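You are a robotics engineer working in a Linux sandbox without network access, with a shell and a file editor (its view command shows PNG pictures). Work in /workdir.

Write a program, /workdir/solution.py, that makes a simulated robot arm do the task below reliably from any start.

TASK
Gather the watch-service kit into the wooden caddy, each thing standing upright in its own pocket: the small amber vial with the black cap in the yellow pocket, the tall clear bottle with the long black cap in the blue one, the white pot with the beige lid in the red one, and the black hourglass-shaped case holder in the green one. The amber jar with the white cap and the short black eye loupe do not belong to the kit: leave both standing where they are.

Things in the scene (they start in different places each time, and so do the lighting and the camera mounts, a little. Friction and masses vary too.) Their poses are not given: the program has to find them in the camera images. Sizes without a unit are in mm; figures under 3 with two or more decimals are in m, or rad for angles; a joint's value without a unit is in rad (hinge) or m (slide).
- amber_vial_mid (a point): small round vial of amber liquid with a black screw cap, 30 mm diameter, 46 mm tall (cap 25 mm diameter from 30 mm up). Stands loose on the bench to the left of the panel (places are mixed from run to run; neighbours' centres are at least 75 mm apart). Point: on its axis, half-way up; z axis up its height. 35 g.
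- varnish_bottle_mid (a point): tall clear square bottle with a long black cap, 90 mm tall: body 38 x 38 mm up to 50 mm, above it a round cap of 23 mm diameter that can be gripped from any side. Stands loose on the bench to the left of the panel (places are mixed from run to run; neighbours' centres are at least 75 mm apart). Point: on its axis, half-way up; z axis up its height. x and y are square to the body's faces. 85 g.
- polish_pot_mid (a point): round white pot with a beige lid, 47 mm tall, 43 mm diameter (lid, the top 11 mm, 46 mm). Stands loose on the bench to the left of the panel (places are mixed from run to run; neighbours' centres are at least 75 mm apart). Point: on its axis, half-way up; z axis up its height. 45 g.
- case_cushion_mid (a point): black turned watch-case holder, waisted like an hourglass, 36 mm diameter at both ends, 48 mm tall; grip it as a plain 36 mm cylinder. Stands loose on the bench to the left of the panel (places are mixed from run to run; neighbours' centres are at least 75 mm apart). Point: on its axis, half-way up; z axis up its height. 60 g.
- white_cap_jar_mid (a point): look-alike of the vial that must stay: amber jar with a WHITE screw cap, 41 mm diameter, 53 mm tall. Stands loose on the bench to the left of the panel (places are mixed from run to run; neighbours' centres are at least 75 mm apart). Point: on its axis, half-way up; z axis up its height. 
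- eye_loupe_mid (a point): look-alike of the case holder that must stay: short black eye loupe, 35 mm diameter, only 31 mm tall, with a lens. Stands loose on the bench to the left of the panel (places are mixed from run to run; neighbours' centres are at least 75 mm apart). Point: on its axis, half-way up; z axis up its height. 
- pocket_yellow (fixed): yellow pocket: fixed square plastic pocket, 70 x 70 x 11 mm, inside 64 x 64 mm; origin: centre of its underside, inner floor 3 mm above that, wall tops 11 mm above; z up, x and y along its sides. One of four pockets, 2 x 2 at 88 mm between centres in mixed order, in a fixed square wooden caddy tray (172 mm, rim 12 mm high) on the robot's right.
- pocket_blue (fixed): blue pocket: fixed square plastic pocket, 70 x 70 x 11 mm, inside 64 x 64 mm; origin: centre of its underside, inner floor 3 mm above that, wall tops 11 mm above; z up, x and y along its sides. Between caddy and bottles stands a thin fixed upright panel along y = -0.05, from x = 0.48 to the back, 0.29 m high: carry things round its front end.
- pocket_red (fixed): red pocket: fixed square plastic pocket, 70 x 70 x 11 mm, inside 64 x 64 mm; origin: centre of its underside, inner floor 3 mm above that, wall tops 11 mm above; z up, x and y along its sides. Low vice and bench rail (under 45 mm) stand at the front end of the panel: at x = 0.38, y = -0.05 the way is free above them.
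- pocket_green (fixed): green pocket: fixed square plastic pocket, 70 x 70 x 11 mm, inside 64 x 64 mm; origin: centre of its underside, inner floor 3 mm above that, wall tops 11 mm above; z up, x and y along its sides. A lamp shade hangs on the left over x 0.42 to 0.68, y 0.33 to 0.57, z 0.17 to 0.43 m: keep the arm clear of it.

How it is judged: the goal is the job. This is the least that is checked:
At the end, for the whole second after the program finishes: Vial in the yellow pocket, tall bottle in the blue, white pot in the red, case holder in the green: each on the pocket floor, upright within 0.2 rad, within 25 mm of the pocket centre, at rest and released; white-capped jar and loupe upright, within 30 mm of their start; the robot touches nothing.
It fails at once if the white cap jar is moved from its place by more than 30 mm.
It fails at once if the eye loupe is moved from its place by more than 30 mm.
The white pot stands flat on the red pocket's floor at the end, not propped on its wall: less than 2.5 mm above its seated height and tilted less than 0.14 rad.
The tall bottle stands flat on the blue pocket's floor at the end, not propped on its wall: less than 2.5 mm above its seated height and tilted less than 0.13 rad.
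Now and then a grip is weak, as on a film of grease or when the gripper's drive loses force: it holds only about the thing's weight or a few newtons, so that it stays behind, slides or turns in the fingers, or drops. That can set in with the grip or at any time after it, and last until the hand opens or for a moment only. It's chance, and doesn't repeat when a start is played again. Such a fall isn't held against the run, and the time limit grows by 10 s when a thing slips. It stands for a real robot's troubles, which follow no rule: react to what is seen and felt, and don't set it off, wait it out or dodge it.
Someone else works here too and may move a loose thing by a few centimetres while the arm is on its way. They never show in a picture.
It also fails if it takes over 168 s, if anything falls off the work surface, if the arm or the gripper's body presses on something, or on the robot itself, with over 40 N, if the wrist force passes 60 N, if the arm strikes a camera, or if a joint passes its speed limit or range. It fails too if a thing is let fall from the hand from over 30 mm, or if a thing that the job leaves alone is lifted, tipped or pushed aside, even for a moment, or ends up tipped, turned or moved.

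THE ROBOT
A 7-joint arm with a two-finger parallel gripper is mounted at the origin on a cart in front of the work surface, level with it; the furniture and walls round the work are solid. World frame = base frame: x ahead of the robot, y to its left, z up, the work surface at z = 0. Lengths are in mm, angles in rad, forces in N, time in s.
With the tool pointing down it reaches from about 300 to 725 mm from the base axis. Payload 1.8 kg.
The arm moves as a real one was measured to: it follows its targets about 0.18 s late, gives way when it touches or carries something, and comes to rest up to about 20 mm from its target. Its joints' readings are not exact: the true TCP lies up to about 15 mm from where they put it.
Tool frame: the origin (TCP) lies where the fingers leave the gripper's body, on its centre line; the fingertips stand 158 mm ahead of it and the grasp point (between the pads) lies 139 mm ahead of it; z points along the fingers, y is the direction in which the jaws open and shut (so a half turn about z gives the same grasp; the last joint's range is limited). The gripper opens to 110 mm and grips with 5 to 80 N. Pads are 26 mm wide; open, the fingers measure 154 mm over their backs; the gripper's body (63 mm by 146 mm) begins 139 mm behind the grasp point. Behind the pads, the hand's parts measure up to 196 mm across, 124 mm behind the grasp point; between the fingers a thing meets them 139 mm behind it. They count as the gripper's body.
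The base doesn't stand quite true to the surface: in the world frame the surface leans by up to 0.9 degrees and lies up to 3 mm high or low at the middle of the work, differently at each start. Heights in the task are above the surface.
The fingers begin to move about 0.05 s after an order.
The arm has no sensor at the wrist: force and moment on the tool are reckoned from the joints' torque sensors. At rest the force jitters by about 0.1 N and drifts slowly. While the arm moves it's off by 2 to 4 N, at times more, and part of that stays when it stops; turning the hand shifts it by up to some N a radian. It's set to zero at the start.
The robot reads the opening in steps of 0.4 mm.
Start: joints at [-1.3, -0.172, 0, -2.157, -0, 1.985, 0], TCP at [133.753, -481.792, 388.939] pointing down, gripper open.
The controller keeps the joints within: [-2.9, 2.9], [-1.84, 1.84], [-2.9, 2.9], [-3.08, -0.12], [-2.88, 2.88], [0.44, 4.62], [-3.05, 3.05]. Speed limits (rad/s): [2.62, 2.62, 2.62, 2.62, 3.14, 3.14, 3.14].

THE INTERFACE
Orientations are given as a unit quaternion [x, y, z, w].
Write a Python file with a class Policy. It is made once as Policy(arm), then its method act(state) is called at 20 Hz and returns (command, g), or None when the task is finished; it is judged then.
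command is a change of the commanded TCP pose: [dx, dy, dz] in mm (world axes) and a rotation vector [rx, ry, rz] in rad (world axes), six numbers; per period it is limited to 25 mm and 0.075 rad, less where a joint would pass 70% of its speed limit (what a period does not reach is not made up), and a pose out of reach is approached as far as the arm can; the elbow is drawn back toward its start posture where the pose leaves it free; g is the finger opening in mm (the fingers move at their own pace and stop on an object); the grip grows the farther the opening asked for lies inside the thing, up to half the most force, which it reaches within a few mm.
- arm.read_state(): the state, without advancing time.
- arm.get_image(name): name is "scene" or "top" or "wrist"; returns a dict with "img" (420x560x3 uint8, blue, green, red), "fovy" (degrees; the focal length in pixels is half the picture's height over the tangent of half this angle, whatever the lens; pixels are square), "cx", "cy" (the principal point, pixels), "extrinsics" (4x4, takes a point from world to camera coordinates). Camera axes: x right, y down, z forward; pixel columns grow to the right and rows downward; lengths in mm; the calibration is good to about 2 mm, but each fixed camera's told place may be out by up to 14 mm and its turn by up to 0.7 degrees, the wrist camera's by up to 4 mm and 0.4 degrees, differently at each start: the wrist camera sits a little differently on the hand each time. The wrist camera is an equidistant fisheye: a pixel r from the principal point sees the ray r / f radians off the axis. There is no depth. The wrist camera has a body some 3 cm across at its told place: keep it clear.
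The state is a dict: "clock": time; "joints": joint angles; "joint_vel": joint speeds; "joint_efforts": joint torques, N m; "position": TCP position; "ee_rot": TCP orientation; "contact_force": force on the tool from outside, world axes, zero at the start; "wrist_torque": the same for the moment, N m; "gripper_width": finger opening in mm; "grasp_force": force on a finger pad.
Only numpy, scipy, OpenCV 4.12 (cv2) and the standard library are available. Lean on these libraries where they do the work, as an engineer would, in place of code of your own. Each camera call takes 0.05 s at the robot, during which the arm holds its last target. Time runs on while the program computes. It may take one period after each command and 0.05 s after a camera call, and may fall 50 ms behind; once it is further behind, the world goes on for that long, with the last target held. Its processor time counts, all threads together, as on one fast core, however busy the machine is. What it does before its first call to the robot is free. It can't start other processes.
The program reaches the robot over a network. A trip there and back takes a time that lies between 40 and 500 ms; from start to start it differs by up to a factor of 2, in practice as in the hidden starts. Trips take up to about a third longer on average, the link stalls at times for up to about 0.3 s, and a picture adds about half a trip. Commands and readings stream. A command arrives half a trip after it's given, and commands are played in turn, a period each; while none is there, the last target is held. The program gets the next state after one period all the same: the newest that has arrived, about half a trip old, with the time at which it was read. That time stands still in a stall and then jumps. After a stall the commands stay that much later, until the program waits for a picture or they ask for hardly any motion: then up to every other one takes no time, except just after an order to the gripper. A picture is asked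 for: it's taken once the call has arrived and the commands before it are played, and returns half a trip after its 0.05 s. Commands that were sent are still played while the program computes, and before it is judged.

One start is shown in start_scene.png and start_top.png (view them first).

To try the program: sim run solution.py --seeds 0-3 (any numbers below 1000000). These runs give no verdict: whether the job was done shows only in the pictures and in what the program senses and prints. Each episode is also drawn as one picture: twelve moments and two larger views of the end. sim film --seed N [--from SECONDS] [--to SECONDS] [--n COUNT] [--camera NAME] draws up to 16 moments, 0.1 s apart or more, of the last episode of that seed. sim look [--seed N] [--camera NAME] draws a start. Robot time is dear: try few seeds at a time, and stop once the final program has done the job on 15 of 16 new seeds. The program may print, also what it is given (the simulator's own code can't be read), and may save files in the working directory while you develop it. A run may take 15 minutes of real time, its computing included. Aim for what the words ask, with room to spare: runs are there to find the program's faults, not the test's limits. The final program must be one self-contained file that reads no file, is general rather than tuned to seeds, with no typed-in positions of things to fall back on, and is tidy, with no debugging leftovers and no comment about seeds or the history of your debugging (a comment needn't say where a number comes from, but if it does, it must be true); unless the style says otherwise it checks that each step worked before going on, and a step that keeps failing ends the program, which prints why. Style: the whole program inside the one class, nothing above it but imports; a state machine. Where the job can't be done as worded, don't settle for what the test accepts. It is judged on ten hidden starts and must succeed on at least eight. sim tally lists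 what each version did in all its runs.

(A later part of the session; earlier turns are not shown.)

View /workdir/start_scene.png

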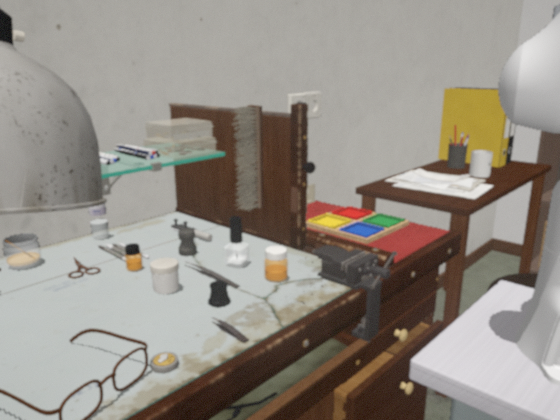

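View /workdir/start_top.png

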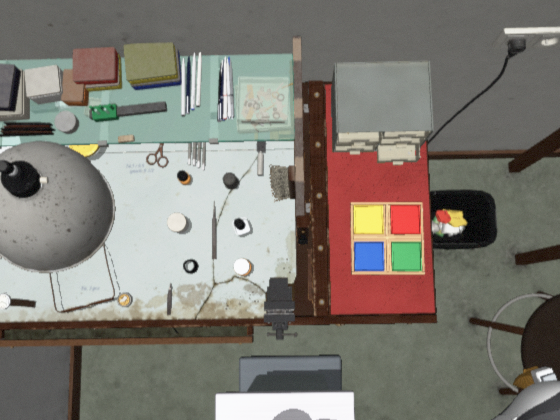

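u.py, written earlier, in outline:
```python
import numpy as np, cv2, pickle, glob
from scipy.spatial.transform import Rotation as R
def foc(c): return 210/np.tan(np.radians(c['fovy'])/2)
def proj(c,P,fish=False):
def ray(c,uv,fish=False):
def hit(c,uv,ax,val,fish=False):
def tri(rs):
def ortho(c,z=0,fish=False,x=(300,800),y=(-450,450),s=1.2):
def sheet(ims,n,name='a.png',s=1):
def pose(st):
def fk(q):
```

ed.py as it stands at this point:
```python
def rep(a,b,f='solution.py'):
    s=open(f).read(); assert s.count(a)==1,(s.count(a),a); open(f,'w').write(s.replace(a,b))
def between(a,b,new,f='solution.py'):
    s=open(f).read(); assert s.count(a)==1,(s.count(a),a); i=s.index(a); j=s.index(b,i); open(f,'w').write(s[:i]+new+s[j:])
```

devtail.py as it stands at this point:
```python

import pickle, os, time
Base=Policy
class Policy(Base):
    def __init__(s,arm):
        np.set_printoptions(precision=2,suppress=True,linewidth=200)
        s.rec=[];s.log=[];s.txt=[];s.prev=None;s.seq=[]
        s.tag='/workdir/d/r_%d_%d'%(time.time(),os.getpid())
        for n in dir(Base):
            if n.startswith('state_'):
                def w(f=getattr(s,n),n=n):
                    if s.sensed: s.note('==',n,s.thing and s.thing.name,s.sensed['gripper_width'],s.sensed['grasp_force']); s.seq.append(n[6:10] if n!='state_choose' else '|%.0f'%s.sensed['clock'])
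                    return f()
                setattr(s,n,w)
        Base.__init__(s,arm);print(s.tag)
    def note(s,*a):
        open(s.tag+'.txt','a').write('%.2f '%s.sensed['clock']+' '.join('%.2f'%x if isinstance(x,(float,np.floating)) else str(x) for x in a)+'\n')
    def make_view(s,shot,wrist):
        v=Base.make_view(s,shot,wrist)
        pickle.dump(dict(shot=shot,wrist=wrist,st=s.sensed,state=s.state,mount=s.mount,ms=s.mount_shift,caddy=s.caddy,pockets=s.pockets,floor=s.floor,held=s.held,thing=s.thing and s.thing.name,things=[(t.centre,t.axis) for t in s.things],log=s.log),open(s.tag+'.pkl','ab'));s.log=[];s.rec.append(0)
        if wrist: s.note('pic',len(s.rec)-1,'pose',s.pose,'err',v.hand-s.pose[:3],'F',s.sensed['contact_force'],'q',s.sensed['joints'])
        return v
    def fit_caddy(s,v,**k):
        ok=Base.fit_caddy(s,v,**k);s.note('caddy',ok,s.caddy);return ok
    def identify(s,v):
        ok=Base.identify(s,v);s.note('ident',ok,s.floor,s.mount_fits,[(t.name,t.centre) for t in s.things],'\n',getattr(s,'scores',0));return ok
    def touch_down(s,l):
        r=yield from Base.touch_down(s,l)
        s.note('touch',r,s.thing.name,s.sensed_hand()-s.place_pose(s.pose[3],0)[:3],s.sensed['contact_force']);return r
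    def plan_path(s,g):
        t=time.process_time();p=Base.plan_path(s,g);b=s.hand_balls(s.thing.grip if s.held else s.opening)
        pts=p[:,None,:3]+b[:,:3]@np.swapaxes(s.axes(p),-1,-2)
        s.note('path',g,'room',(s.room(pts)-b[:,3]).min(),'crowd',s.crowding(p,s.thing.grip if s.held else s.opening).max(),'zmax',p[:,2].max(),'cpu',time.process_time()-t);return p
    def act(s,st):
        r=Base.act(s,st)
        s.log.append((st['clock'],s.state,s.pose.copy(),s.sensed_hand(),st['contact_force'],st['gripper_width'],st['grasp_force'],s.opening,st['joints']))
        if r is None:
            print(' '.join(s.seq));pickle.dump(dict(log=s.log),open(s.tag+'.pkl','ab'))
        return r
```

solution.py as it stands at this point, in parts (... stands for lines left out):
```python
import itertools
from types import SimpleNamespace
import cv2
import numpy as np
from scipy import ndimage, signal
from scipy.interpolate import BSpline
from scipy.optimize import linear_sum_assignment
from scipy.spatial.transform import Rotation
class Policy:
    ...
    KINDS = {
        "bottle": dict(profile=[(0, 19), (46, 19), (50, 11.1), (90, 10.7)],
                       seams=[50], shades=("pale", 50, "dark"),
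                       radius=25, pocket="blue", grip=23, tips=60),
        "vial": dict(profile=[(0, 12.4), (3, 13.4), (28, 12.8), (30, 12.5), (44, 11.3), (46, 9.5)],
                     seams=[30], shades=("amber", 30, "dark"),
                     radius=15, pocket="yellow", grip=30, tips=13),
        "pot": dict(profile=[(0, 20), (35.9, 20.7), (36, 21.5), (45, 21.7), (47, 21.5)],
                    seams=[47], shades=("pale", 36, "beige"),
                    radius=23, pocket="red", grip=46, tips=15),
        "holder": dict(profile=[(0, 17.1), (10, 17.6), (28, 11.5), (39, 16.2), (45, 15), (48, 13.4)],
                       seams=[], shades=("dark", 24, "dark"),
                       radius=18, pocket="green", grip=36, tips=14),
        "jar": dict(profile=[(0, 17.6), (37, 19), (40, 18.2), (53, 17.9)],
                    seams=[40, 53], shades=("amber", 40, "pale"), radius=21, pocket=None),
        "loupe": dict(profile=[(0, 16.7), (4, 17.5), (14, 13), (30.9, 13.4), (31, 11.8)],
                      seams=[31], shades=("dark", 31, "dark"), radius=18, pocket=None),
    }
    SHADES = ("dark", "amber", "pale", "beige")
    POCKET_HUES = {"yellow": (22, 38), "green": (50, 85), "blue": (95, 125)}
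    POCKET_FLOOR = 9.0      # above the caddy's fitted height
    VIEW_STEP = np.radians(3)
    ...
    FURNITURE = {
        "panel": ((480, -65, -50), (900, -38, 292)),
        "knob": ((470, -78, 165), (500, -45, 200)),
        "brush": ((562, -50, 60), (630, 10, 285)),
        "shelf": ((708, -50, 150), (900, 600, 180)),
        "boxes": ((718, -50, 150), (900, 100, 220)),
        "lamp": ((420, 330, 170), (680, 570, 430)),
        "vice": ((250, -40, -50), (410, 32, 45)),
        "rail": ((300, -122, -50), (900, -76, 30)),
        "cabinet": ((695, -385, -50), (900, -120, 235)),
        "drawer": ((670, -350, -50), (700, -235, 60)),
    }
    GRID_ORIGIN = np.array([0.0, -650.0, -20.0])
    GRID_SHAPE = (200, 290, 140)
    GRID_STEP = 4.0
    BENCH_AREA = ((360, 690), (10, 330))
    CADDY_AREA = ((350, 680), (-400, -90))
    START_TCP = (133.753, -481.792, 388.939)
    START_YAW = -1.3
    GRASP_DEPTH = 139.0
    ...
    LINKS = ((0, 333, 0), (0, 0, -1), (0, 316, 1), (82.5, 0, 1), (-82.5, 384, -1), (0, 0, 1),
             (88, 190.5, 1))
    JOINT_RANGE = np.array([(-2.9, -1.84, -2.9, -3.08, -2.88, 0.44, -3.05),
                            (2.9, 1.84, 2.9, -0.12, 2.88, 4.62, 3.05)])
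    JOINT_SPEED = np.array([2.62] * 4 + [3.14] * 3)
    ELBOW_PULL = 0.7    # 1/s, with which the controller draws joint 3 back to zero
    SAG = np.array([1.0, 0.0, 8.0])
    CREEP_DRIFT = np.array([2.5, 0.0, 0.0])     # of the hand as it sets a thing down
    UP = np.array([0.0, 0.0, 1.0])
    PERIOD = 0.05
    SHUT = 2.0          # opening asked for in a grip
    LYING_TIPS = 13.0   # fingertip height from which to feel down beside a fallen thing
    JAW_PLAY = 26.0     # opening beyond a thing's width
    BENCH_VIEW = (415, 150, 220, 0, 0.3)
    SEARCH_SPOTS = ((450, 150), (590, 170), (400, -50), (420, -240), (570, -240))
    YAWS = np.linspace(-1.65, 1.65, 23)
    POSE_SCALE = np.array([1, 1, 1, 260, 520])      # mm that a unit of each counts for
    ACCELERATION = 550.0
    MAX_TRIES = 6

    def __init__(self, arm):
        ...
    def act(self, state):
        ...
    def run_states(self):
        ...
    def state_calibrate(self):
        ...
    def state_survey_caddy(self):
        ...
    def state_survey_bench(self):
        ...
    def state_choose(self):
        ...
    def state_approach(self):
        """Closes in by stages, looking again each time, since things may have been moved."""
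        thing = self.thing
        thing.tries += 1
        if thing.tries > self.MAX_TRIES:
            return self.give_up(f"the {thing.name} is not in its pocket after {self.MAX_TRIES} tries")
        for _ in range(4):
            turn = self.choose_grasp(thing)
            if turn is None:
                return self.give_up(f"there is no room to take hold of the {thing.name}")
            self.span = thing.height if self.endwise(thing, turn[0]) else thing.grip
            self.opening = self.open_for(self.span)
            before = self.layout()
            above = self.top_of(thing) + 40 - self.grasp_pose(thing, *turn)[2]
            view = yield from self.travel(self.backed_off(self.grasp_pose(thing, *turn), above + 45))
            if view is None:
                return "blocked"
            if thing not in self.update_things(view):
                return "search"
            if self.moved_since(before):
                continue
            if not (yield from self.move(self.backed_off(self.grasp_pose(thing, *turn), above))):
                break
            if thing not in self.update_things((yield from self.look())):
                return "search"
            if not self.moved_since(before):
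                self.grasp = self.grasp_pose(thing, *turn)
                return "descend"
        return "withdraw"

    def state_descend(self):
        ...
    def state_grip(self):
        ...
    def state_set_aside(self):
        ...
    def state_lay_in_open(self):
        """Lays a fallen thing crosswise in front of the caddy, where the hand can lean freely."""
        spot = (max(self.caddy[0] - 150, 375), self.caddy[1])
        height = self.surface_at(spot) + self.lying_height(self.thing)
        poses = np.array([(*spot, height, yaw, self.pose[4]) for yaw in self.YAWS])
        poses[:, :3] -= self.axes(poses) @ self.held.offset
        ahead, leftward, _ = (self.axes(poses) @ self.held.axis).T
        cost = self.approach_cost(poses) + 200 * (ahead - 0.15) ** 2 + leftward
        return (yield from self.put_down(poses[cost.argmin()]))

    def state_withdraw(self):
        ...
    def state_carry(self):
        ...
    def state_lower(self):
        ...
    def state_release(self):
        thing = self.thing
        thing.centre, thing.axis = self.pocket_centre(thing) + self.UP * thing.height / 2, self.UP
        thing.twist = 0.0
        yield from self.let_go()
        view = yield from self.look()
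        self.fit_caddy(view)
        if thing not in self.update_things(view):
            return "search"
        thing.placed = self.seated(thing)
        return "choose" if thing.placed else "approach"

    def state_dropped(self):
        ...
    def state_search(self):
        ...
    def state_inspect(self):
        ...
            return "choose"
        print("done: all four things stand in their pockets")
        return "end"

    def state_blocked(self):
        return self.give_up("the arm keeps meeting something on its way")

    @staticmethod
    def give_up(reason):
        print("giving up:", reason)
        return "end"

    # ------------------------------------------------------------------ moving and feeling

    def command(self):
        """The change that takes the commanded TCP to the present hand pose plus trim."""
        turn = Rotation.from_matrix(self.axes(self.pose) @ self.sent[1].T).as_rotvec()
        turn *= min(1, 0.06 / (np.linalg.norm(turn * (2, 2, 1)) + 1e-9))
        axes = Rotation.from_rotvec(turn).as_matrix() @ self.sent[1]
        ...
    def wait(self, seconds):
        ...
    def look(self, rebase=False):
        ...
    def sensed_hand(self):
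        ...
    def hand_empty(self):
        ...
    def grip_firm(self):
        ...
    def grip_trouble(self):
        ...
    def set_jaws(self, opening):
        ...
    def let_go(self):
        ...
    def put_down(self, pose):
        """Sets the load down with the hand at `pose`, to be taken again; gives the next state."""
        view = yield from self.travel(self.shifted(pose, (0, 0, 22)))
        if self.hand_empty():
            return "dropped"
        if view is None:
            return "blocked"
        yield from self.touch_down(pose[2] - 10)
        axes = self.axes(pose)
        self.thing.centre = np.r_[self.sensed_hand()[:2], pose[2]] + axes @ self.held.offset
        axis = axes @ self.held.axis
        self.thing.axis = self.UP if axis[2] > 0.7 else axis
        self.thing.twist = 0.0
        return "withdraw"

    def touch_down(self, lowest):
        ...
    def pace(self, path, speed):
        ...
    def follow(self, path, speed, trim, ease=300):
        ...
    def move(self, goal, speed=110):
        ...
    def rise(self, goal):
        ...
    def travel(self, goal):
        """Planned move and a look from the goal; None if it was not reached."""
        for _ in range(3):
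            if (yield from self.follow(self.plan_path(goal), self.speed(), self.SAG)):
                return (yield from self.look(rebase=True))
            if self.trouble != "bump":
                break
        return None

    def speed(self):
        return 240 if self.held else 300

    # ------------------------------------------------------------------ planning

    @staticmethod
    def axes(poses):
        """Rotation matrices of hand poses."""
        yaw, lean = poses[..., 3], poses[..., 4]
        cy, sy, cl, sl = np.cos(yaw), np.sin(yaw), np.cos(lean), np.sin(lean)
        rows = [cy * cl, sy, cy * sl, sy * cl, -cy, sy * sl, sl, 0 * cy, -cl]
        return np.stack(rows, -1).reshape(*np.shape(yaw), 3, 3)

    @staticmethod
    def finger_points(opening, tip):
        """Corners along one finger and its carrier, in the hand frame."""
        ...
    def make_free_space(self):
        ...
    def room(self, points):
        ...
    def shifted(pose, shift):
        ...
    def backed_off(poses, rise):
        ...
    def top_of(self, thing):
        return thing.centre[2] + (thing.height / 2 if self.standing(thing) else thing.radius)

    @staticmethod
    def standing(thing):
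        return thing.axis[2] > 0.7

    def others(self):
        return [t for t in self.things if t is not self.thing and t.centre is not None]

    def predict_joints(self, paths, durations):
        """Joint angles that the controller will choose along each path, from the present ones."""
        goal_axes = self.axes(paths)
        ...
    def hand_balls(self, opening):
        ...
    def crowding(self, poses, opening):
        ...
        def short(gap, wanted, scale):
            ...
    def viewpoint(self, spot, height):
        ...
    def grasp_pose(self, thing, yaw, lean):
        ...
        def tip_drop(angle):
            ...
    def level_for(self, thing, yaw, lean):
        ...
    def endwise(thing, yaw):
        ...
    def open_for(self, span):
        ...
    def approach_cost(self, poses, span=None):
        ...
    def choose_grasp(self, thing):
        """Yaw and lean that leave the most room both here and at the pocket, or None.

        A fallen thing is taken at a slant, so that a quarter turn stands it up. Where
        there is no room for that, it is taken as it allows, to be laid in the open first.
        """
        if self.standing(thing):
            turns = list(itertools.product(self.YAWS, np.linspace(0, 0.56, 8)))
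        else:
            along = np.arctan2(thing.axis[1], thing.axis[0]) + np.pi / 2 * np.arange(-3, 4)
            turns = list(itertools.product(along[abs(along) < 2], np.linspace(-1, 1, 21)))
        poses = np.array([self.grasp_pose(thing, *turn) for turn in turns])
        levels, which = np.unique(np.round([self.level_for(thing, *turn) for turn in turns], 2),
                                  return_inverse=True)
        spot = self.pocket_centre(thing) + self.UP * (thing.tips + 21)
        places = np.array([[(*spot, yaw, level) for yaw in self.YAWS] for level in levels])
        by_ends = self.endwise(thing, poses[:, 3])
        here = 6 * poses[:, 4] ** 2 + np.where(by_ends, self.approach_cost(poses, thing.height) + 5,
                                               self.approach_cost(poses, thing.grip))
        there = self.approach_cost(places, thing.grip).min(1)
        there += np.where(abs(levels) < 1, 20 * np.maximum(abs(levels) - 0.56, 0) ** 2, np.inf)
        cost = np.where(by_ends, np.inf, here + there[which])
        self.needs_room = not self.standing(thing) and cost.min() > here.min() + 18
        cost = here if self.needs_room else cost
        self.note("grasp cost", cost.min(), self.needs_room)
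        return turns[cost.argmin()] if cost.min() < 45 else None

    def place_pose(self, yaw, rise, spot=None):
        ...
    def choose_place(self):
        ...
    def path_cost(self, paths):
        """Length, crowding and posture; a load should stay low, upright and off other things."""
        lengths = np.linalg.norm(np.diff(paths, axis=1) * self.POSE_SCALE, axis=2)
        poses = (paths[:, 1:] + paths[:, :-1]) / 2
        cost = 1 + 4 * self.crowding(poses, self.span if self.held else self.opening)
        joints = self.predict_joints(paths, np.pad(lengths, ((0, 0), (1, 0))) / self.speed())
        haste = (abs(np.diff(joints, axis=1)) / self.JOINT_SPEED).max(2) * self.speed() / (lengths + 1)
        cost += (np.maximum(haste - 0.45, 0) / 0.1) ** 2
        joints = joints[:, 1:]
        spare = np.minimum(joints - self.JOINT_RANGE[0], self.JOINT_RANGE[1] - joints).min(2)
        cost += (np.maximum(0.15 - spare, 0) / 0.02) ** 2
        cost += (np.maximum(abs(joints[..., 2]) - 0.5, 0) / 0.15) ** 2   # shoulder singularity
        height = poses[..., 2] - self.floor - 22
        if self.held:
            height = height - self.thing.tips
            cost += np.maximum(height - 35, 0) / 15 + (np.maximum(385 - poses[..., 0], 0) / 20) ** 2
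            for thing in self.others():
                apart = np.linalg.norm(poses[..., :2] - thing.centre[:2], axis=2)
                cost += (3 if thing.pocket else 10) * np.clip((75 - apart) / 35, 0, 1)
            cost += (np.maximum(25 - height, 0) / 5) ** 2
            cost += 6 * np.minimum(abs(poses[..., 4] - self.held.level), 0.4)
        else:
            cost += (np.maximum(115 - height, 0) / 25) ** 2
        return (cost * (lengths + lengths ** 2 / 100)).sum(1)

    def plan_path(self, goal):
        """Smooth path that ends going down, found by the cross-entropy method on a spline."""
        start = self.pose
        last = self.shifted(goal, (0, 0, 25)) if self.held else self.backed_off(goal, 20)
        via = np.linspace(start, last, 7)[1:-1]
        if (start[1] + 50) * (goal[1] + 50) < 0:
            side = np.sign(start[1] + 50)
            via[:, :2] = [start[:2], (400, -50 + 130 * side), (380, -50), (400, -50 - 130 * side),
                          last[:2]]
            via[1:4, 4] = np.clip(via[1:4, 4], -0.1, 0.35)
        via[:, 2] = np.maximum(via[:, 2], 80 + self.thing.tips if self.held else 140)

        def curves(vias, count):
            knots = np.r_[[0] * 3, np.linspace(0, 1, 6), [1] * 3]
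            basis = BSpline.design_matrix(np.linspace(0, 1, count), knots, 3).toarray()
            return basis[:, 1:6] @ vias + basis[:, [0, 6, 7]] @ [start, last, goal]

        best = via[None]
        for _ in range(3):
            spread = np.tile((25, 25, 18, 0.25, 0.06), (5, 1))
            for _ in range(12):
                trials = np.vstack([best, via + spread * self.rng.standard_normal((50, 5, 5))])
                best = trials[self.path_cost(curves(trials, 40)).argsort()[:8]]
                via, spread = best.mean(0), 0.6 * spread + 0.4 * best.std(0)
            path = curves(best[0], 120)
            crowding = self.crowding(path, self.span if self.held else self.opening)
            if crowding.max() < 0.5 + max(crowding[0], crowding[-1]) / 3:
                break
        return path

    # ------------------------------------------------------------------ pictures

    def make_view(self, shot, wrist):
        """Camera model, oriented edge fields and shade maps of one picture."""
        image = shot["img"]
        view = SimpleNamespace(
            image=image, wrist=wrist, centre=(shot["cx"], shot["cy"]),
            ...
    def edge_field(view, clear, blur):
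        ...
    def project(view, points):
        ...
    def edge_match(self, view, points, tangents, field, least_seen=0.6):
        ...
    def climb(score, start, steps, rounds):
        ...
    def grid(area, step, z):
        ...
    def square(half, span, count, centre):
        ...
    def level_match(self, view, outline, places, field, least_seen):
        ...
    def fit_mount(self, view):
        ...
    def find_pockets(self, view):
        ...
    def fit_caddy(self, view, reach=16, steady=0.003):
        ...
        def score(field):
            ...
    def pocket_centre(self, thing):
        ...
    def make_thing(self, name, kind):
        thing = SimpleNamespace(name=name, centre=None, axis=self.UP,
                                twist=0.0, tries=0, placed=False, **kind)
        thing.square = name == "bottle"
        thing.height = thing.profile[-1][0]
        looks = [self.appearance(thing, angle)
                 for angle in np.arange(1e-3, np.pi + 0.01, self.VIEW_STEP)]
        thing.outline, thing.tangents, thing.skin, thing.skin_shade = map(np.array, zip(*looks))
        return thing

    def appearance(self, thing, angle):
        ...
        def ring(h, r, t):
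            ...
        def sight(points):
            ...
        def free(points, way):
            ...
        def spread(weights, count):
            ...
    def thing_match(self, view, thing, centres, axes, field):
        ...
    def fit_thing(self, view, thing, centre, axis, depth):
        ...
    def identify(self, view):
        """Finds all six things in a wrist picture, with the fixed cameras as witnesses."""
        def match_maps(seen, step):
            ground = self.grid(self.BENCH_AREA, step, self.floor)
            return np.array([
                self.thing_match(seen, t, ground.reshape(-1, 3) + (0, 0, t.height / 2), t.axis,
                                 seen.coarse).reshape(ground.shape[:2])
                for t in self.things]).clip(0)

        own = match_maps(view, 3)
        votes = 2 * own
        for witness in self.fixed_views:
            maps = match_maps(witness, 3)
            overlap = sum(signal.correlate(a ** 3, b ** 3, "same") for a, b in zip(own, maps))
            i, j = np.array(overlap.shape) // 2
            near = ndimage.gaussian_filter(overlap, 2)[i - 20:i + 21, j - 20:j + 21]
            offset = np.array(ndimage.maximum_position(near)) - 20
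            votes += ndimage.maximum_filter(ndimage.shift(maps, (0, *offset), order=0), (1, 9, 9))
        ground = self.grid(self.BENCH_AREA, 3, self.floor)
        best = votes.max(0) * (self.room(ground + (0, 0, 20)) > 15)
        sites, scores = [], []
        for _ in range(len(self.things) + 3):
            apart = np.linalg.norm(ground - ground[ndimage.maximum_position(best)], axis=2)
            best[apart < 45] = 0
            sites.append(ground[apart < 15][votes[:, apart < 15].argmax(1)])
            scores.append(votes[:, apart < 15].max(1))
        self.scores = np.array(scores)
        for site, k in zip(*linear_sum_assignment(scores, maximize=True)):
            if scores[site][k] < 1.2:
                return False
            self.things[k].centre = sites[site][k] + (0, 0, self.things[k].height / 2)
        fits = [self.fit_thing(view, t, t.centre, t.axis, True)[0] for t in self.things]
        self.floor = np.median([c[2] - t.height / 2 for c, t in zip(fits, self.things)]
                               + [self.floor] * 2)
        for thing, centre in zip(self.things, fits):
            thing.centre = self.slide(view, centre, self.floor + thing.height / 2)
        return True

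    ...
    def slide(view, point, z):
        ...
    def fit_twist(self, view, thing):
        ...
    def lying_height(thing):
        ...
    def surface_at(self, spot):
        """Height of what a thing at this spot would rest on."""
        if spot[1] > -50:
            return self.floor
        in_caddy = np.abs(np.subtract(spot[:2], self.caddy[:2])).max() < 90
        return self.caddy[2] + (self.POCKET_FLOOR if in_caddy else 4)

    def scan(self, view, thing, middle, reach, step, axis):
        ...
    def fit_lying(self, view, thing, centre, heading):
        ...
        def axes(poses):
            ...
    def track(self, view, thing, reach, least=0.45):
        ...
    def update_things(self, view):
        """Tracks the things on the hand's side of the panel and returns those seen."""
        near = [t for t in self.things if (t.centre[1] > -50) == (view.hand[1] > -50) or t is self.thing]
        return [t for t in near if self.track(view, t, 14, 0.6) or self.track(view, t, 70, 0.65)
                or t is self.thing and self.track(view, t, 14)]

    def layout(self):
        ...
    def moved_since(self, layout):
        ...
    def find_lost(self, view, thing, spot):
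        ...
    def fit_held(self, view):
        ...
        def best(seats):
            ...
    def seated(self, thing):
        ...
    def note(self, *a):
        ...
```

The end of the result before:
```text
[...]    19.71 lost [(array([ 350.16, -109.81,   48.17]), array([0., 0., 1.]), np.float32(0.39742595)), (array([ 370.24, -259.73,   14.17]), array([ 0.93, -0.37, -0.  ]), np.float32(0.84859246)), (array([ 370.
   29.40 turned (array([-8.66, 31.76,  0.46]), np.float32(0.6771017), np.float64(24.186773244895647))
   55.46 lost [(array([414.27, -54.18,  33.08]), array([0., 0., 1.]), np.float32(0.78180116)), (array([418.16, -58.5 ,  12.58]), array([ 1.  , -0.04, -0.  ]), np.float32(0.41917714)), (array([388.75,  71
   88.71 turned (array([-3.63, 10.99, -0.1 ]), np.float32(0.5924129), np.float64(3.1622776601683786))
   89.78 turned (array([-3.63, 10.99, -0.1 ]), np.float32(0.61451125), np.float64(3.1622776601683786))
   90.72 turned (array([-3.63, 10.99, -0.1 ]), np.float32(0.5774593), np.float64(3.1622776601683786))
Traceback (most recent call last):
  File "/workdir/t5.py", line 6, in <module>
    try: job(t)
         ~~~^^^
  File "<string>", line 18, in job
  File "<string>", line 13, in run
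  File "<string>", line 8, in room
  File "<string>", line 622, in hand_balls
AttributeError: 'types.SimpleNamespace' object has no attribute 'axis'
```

```bash
cd /workdir; grep -E "grasp cost|== state_(lay|with|appr|desc|grip)|path" d/r_*1964.txt | cut -c1-130 | sed -n 18,75p; grep -E "path" d/r_*1965.txt | sed -n 9,13p; python3 -c "
from u import *
ims=[]
rec,log=load('1966');k=[i for i,r in enumerate(rec) if r['state']=='search'];ims+=[rec[i]['shot']['img'] for i in (k[1],k[1]+1)]
rec,log=load('1964');k=[i for i,r in enumerate(rec) if r['state']=='descend' and r['thing']=='vial'];ims+=[rec[i]['shot']['img'] for i in k[-3:]]+[rec[-1]['shot']['img']]
rec,log=load('1965');ims+=[r['shot']['img'] for r in rec if 29.3<r['st']['clock']<29.5 or 88.6<r['st']['clock']<88.8]+[rec[-1]['shot']['img']]
sheet(ims,3)"
```

View /workdir/a.png

```text
43.55 path [427.83 216.47 131.58   1.35   0.24] room 27.66 crowd 0.07 zmax 151.06 cpu 0.19
48.79 == state_descend vial 55.94 0.00
50.17 == state_grip vial 55.94 0.00
51.88 path [ 492.72 -211.88   76.11    0.75    0.23] room 19.93 crowd 0.32 zmax 105.20 cpu 0.19
54.40 path [334.55 -59.52 150.     1.     0.  ] room 33.18 crowd 0.00 zmax 165.95 cpu 0.20
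56.32 == state_approach vial 89.96 0.00
56.32 grasp cost 11.15 True
56.32 path [341.21  55.49 115.58   1.55   0.  ] room 51.97 crowd 0.02 zmax 154.71 cpu 0.20
60.83 == state_descend vial 71.82 0.00
62.07 == state_grip vial 71.82 0.00
65.58 == state_lay_in_open vial 42.71 39.99
65.58 path [ 390.74 -256.76   37.92   -0.15    0.  ] room 11.00 crowd 2.94 zmax 91.91 cpu 0.57
72.33 == state_withdraw vial 42.71 41.04
73.47 == state_approach vial 71.82 0.00
73.47 grasp cost 0.40 True
73.47 path [ 386.88 -242.46  110.17    1.41    0.  ] room 93.91 crowd 0.00 zmax 140.73 cpu 0.19
77.62 == state_descend vial 55.94 0.00
78.89 == state_grip vial 55.94 0.00
82.40 == state_lay_in_open vial 22.68 39.87
82.40 path [ 390.66 -265.29   40.46   -1.35    0.  ] room 96.52 crowd 0.00 zmax 68.69 cpu 0.18
89.68 == state_withdraw vial 22.68 41.42
90.88 == state_approach vial 55.94 0.00
90.88 grasp cost 5.94 False
90.88 path [ 398.02 -311.13  110.17   -1.38   -0.8 ] room 127.14 crowd 0.00 zmax 152.25 cpu 0.19
95.16 == state_descend vial 55.94 0.00
96.62 == state_grip vial 55.94 0.00
100.01 path [ 491.71 -218.69   74.79    1.35    0.76] room 66.48 crowd 0.09 zmax 85.30 cpu 0.20
112.28 == state_approach bottle 55.94 0.00
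112.28 grasp cost 0.00 False
112.28 path [542.58 219.45 177.07   0.     0.  ] room 22.20 crowd 0.01 zmax 192.26 cpu 0.19
118.62 == state_descend bottle 49.14 0.00
120.06 == state_grip bottle 49.14 0.00
124.02 == state_withdraw bottle 21.92 4.55
125.17 == state_approach bottle 49.14 0.00
125.17 grasp cost 0.00 False
125.17 path [548.19 220.69 180.46   0.     0.  ] room 36.00 crowd 0.00 zmax 195.85 cpu 0.19
128.07 == state_descend bottle 49.14 0.00
129.49 == state_grip bottle 49.14 0.00
131.10 path [ 580.69 -215.55  115.55    0.3    -0.01] room 22.04 crowd 0.74 zmax 149.47 cpu 0.58
141.49 == state_approach pot 49.14 0.00
141.49 grasp cost 1.03 False
141.49 path [615.56 220.07 132.77   0.45   0.32] room 24.92 crowd 0.00 zmax 177.73 cpu 0.19
146.57 == state_descend pot 71.82 0.00
148.00 == state_grip pot 71.82 0.00
149.87 path [ 586.12 -306.05   83.92    0.9     0.3 ] room 20.00 crowd 1.04 zmax 112.51 cpu 0.60
161.05 path [ 464.32 -260.97  140.      0.      0.  ] room 60.96 crowd 0.00 zmax 152.54 cpu 0.19
50.75 path [ 553.74 -195.59   71.01    0.     -0.02] room 20.00 crowd 0.44 zmax 114.38 cpu 0.20
53.37 path [ 318.91 -100.06  150.      0.8     0.  ] room 54.49 crowd 0.10 zmax 165.84 cpu 0.19
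55.46 path [397.5   -8.81 135.58  -1.2    0.48] room 36.88 crowd 0.34 zmax 155.10 cpu 0.18
64.28 path [ 552.82 -195.8    78.79    0.75    0.47] room -8.86 crowd 20.71 zmax 118.18 cpu 0.62
75.28 path [549.64 226.61 132.44  -1.05   0.  ] room 25.08 crowd 0.32 zmax 151.96 cpu 0.20
```

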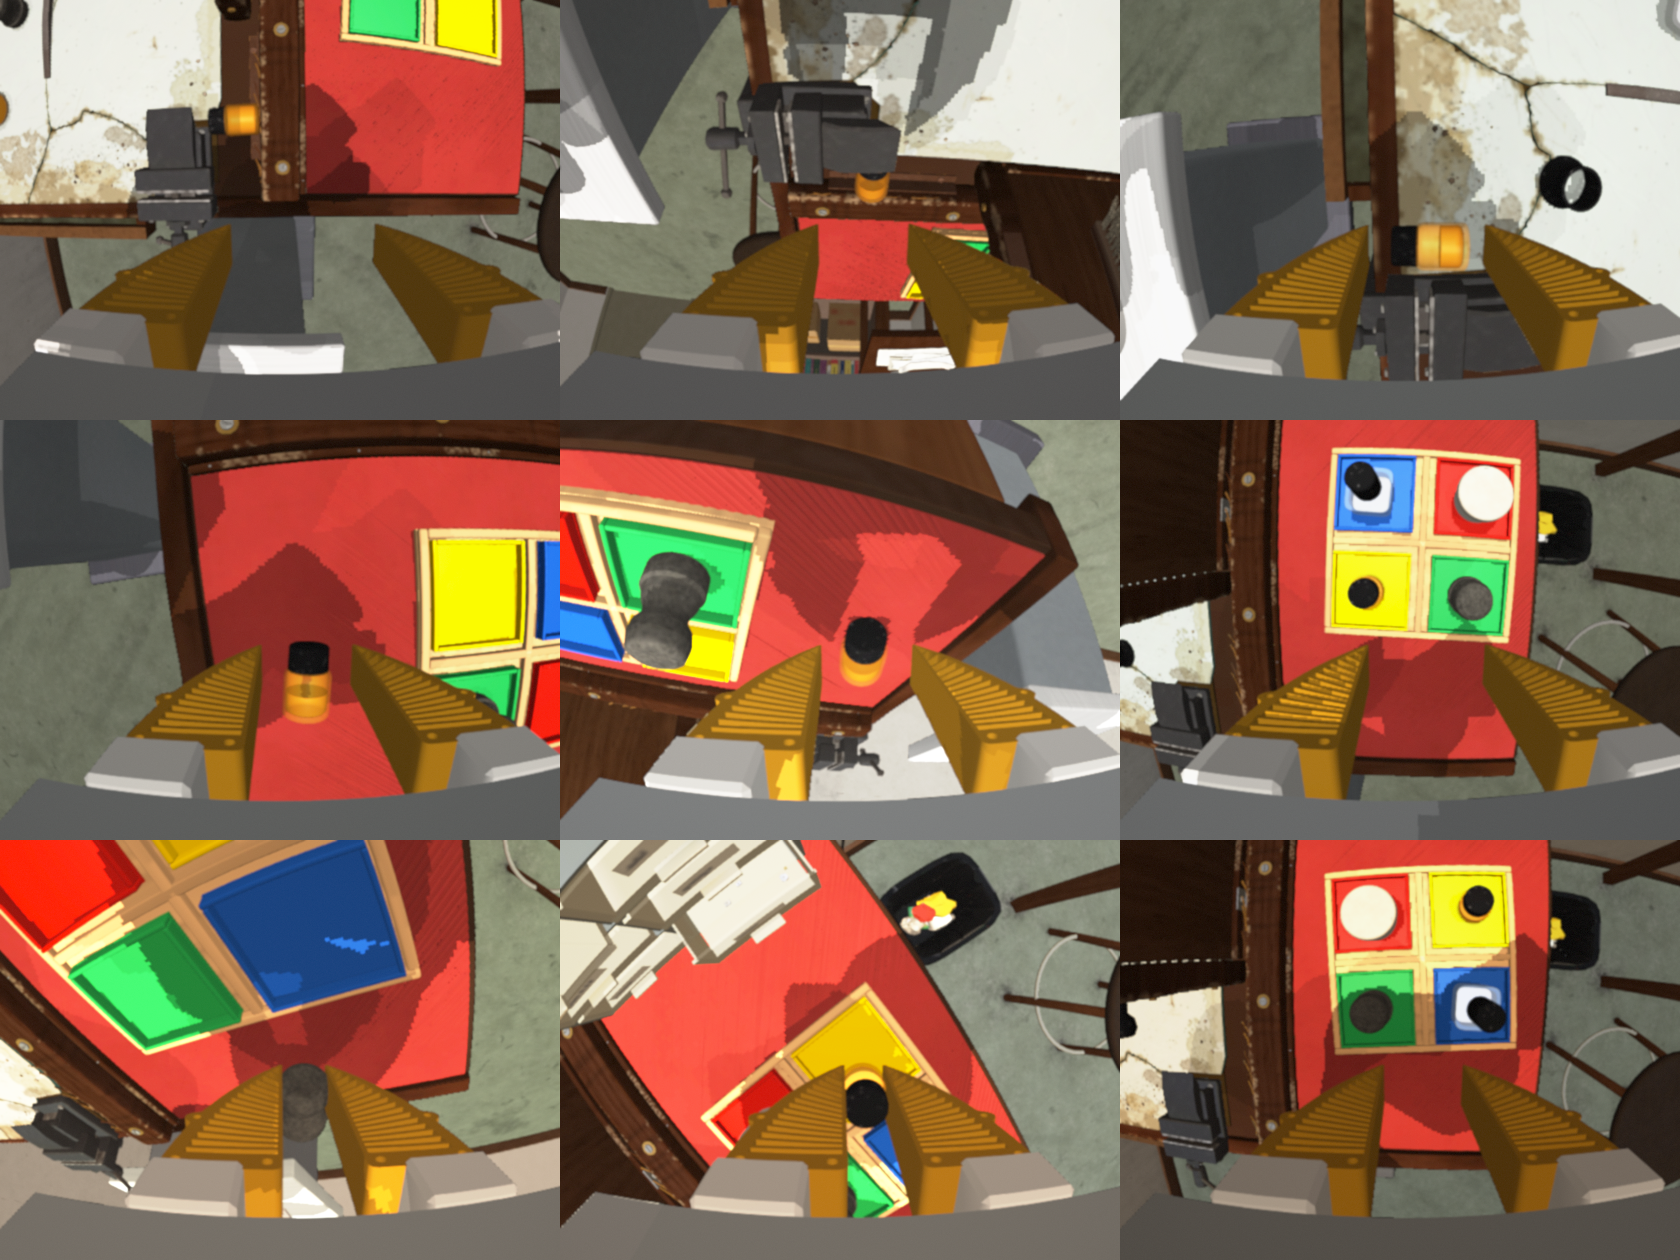

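```bash
cd /workdir; python3 - <<'E'
from ed import *
rep("BENCH_VIEW = (415, 150, 220, 0, 0.3)","BENCH_VIEW = (400, 170, 245, 0, 0.3)")
rep("tries=0, placed=False,","tries=0, placed=False, hidden=False,")
rep('''            if thing not in self.update_things(view):
                return "search"
            if self.moved_since''','''            if thing not in self.update_things(view):
                thing.hidden = True
                return "search"
            if self.moved_since''')
rep("and cost.min() > here.min() + 18","and (thing.hidden or cost.min() > here.min() + 18)")
rep("        self.thing.twist = 0.0\n        return \"withdraw\"","        self.thing.twist, self.thing.hidden = 0.0, False\n        return \"withdraw\"")
rep("there is no room for that, it is taken as it allows, to be laid in the open first.","there is no room or no view for that, it is first moved into the open as it lies.")
rep("** 2 + leftward\n","** 2 + 8 * leftward\n")
between("        via = np.linspace(start, last, 7)","    # ------------------------------------------------------------------ pictures",'''        first = np.linspace(start, last, 5)
        first[:, 2] = np.maximum(first[:, 2], 80 + self.thing.tips if self.held else 140)
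        guesses = [first]
        if self.on_bench(start) != self.on_bench(goal):
            first[1:4, :2] = self.WAY_ROUND if self.on_bench(start) else self.WAY_ROUND[::-1]
            first[1:4, 4] = np.clip(first[1:4, 4], -0.1, 0.35)
            if self.held:
                guesses.append(first + np.outer((0, 95, 30, 0, 0), (1, 0, 0, 0, 0)))

        def curves(vias, count):
            knots = np.r_[[0] * 3, np.linspace(0, 1, 6), [1] * 3]
            basis = BSpline.design_matrix(np.linspace(0, 1, count), knots, 3).toarray()
            return basis[:, 1:6] @ vias + basis[:, [0, 6, 7]] @ [start, last, goal]

        def improve(via):
            best, spread = via[None], np.tile((25, 25, 18, 0.25, 0.06), (5, 1))
            for _ in range(12):
                trials = np.vstack([best, via + spread * self.rng.standard_normal((50, 5, 5))])
                best = trials[self.path_cost(curves(trials, 40)).argsort()[:8]]
                via, spread = best.mean(0), 0.6 * spread + 0.4 * best.std(0)
            return best[0]

        vias = np.array([improve(guess) for guess in guesses])
        via = vias[self.path_cost(curves(vias, 60)).argmin()]
        for tolerated in (0.5, 2, 15):
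            path = curves(via, 120)
            crowding = self.crowding(path, self.jaw_width())
            if crowding.max() < tolerated + max(crowding[0], crowding[-1]):
                return path
            via = improve(via)
        return None

''')
rep('"""Smooth path that ends going down, found by the cross-entropy method on a spline."""','"""Clear spline that ends going down, found by the cross-entropy method, or None."""')
rep("self.crowding(poses, self.span if self.held else self.opening)","self.crowding(poses, self.jaw_width())")
rep('''    def speed(self):''','''    def jaw_width(self):
        return self.span if self.held else self.opening

    def speed(self):''')
rep('''            if (yield from self.follow(self.plan_path(goal), self.speed(), self.SAG)):''','''            path = self.plan_path(goal)
            if path is None:
                self.trouble = "no path"
                continue
            if (yield from self.follow(path, self.speed(), self.SAG)):''')
rep("    SEARCH_SPOTS =","    WAY_ROUND = ((405, 80), (390, -50), (405, -180))\n    SEARCH_SPOTS =")
rep("    def others(self):",'''    @staticmethod
    def on_bench(point):
        """Whether a point is on the bench's side of the panel rather than the caddy's."""
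        return point[1] > -50

    def others(self):''')
rep("if spot[1] > -50:","if self.on_bench(spot):")
rep("near = [t for t in self.things if (t.centre[1] > -50) == (view.hand[1] > -50) or t is self.thing]","near = [t for t in self.things\n                if t is self.thing or self.on_bench(t.centre) == self.on_bench(view.hand)]")
rep("np.maximum(385 - poses[..., 0], 0) / 20","np.maximum(405 - poses[..., 0], 0) / 18")
rep("the arm keeps meeting something on its way","the arm finds no clear way")
between("        own = match_maps(view, 3)","        fits = [self.fit_thing",'''        own = match_maps(view)
        backing = np.zeros_like(own)
        for witness in self.fixed_views:
            maps = match_maps(witness)
            overlap = sum(signal.correlate(a ** 3, b ** 3, "same") for a, b in zip(own, maps))
            i, j = np.array(overlap.shape) // 2
            near = ndimage.gaussian_filter(overlap, 2)[i - 20:i + 21, j - 20:j + 21]
            offset = np.array(ndimage.maximum_position(near)) - 20
            backing += ndimage.maximum_filter(ndimage.shift(maps, (0, *offset), order=0), (1, 13, 13))
        promise = (4 * own + backing).max(0) * (self.room(ground + (0, 0, 20)) > 15)
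        sites, matches, scores = [], [], []
        for _ in range(len(self.things) + 4):
            peak = ndimage.maximum_position(promise)
            apart = np.linalg.norm(ground - ground[peak], axis=2)
            promise[apart < 45] = 0
            feet = ground[apart < 18][own[:, apart < 18].argmax(1)]
            centres, match = zip(*(self.fit_thing(view, t, foot + self.UP * t.height / 2, self.UP, False)
                                   for t, foot in zip(self.things, feet)))
            sites.append(centres)
            matches.append(match)
            scores.append(3 * np.array(match) + backing[:, peak[0], peak[1]])
        self.note("scores", np.array(matches), np.array(scores))
        pairs = list(zip(*linear_sum_assignment(scores, maximize=True)))
        if min(matches[site][k] for site, k in pairs) < 0.42:
            return False
        for site, k in pairs:
            self.things[k].centre = sites[site][k]
''')
rep('''        def match_maps(seen, step):
            ground = self.grid(self.BENCH_AREA, step, self.floor)
''','''        ground = self.grid(self.BENCH_AREA, 3, self.floor)

        def match_maps(seen):
''')
rep("p=Base.plan_path(s,g);b=","p=Base.plan_path(s,g)\n        if p is None: print('NO PATH');return p\n        b=",'devtail.py')
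E
cat > t6.py <<'E'
from u import *
import sys
exec(open('src.py' if glob.glob('src.py') else 'solution.py').read())
P=Policy(None)
for f in sorted(glob.glob('d/r_*.pkl'))[int(sys.argv[1]):]:
  rec,log=load(f[4:-4]);r=rec[4];P.mount=r['mount'];P.mount_shift=r['ms'];P.sensed=r['st']
  fx=[P.make_view(rec[i]['shot'],False) for i in (1,2)];v=P.make_view(r['shot'],True);out=[];ref=None
  for wit,dz in ((fx,0),([],0),(fx,12),(fx,-12)):
    P.fixed_views=wit;P.floor=r['floor']+dz;box=[];P.note=lambda *a:box.append(a);ok=P.identify(v);_,M,S=box[0]
    i,k=linear_sum_assignment(S,maximize=True);m=[]
    for a,b in zip(i,k):
        T=S.copy();T[a,b]=-9;m.append(S[i,k].sum()-T[linear_sum_assignment(T,maximize=True)].sum())
    c=np.array([t.centre[:2] for t in P.things]);ref=c if ref is None else ref
    out.append('%d same=%d minq %.2f margin %.2f floor %.0f'%(ok,abs(c-ref).max()<10,M[i,k].min(),min(m),P.floor))
  print(f[-8:-4],' | '.join(out))
E
OMP_NUM_THREADS=1 python3 t6.py 1 | head -10
```

```text
1361 1 same=1 minq 0.67 margin 2.17 floor 2 | 1 same=1 minq 0.67 margin 1.37 floor 2 | 1 same=1 minq 0.69 margin 2.00 floor 8 | 1 same=1 minq 0.59 margin 2.21 floor 1
1363 1 same=1 minq 0.75 margin 1.91 floor -0 | 1 same=1 minq 0.75 margin 1.04 floor -0 | 1 same=1 minq 0.72 margin 1.79 floor 3 | 1 same=1 minq 0.71 margin 1.97 floor -3
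1365 1 same=1 minq 0.74 margin 1.09 floor -3 | 1 same=1 minq 0.74 margin 0.05 floor -3 | 1 same=1 minq 0.68 margin 0.57 floor -2 | 1 same=1 minq 0.69 margin 1.58 floor -10
1604 1 same=1 minq 0.77 margin 2.02 floor 0 | 1 same=1 minq 0.77 margin 1.10 floor 0 | 1 same=1 minq 0.73 margin 1.90 floor 3 | 1 same=1 minq 0.70 margin 1.78 floor 1
1606 1 same=1 minq 0.71 margin 1.96 floor 1 | 1 same=1 minq 0.71 margin 1.01 floor 1 | 1 same=1 minq 0.59 margin 1.80 floor 2 | 1 same=1 minq 0.74 margin 1.96 floor -2
1607 1 same=1 minq 0.72 margin 1.07 floor -2 | 1 same=1 minq 0.72 margin 0.03 floor -2 | 1 same=1 minq 0.71 margin 0.52 floor 0 | 1 same=1 minq 0.66 margin 1.51 floor -10
1610 1 same=1 minq 0.54 margin 1.17 floor -2 | 1 same=1 minq 0.54 margin 0.42 floor -2 | 1 same=1 minq 0.54 margin 1.02 floor 0 | 1 same=1 minq 0.50 margin 1.12 floor -5
1821 1 same=1 minq 0.79 margin 1.89 floor 0 | 1 same=1 minq 0.79 margin 1.05 floor 0 | 1 same=1 minq 0.75 margin 1.71 floor 1 | 1 same=1 minq 0.72 margin 1.48 floor -0
1822 1 same=1 minq 0.75 margin 0.01 floor 1 | 1 same=0 minq 0.75 margin 0.93 floor 0 | 1 same=0 minq 0.72 margin 0.07 floor 2 | 1 same=0 minq 0.71 margin 0.05 floor -6
1825 1 same=1 minq 0.68 margin 1.41 floor 1 | 1 same=1 minq 0.68 margin 0.69 floor 1 | 1 same=1 minq 0.67 margin 1.51 floor 1 | 1 same=1 minq 0.63 margin 1.16 floor -2
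```

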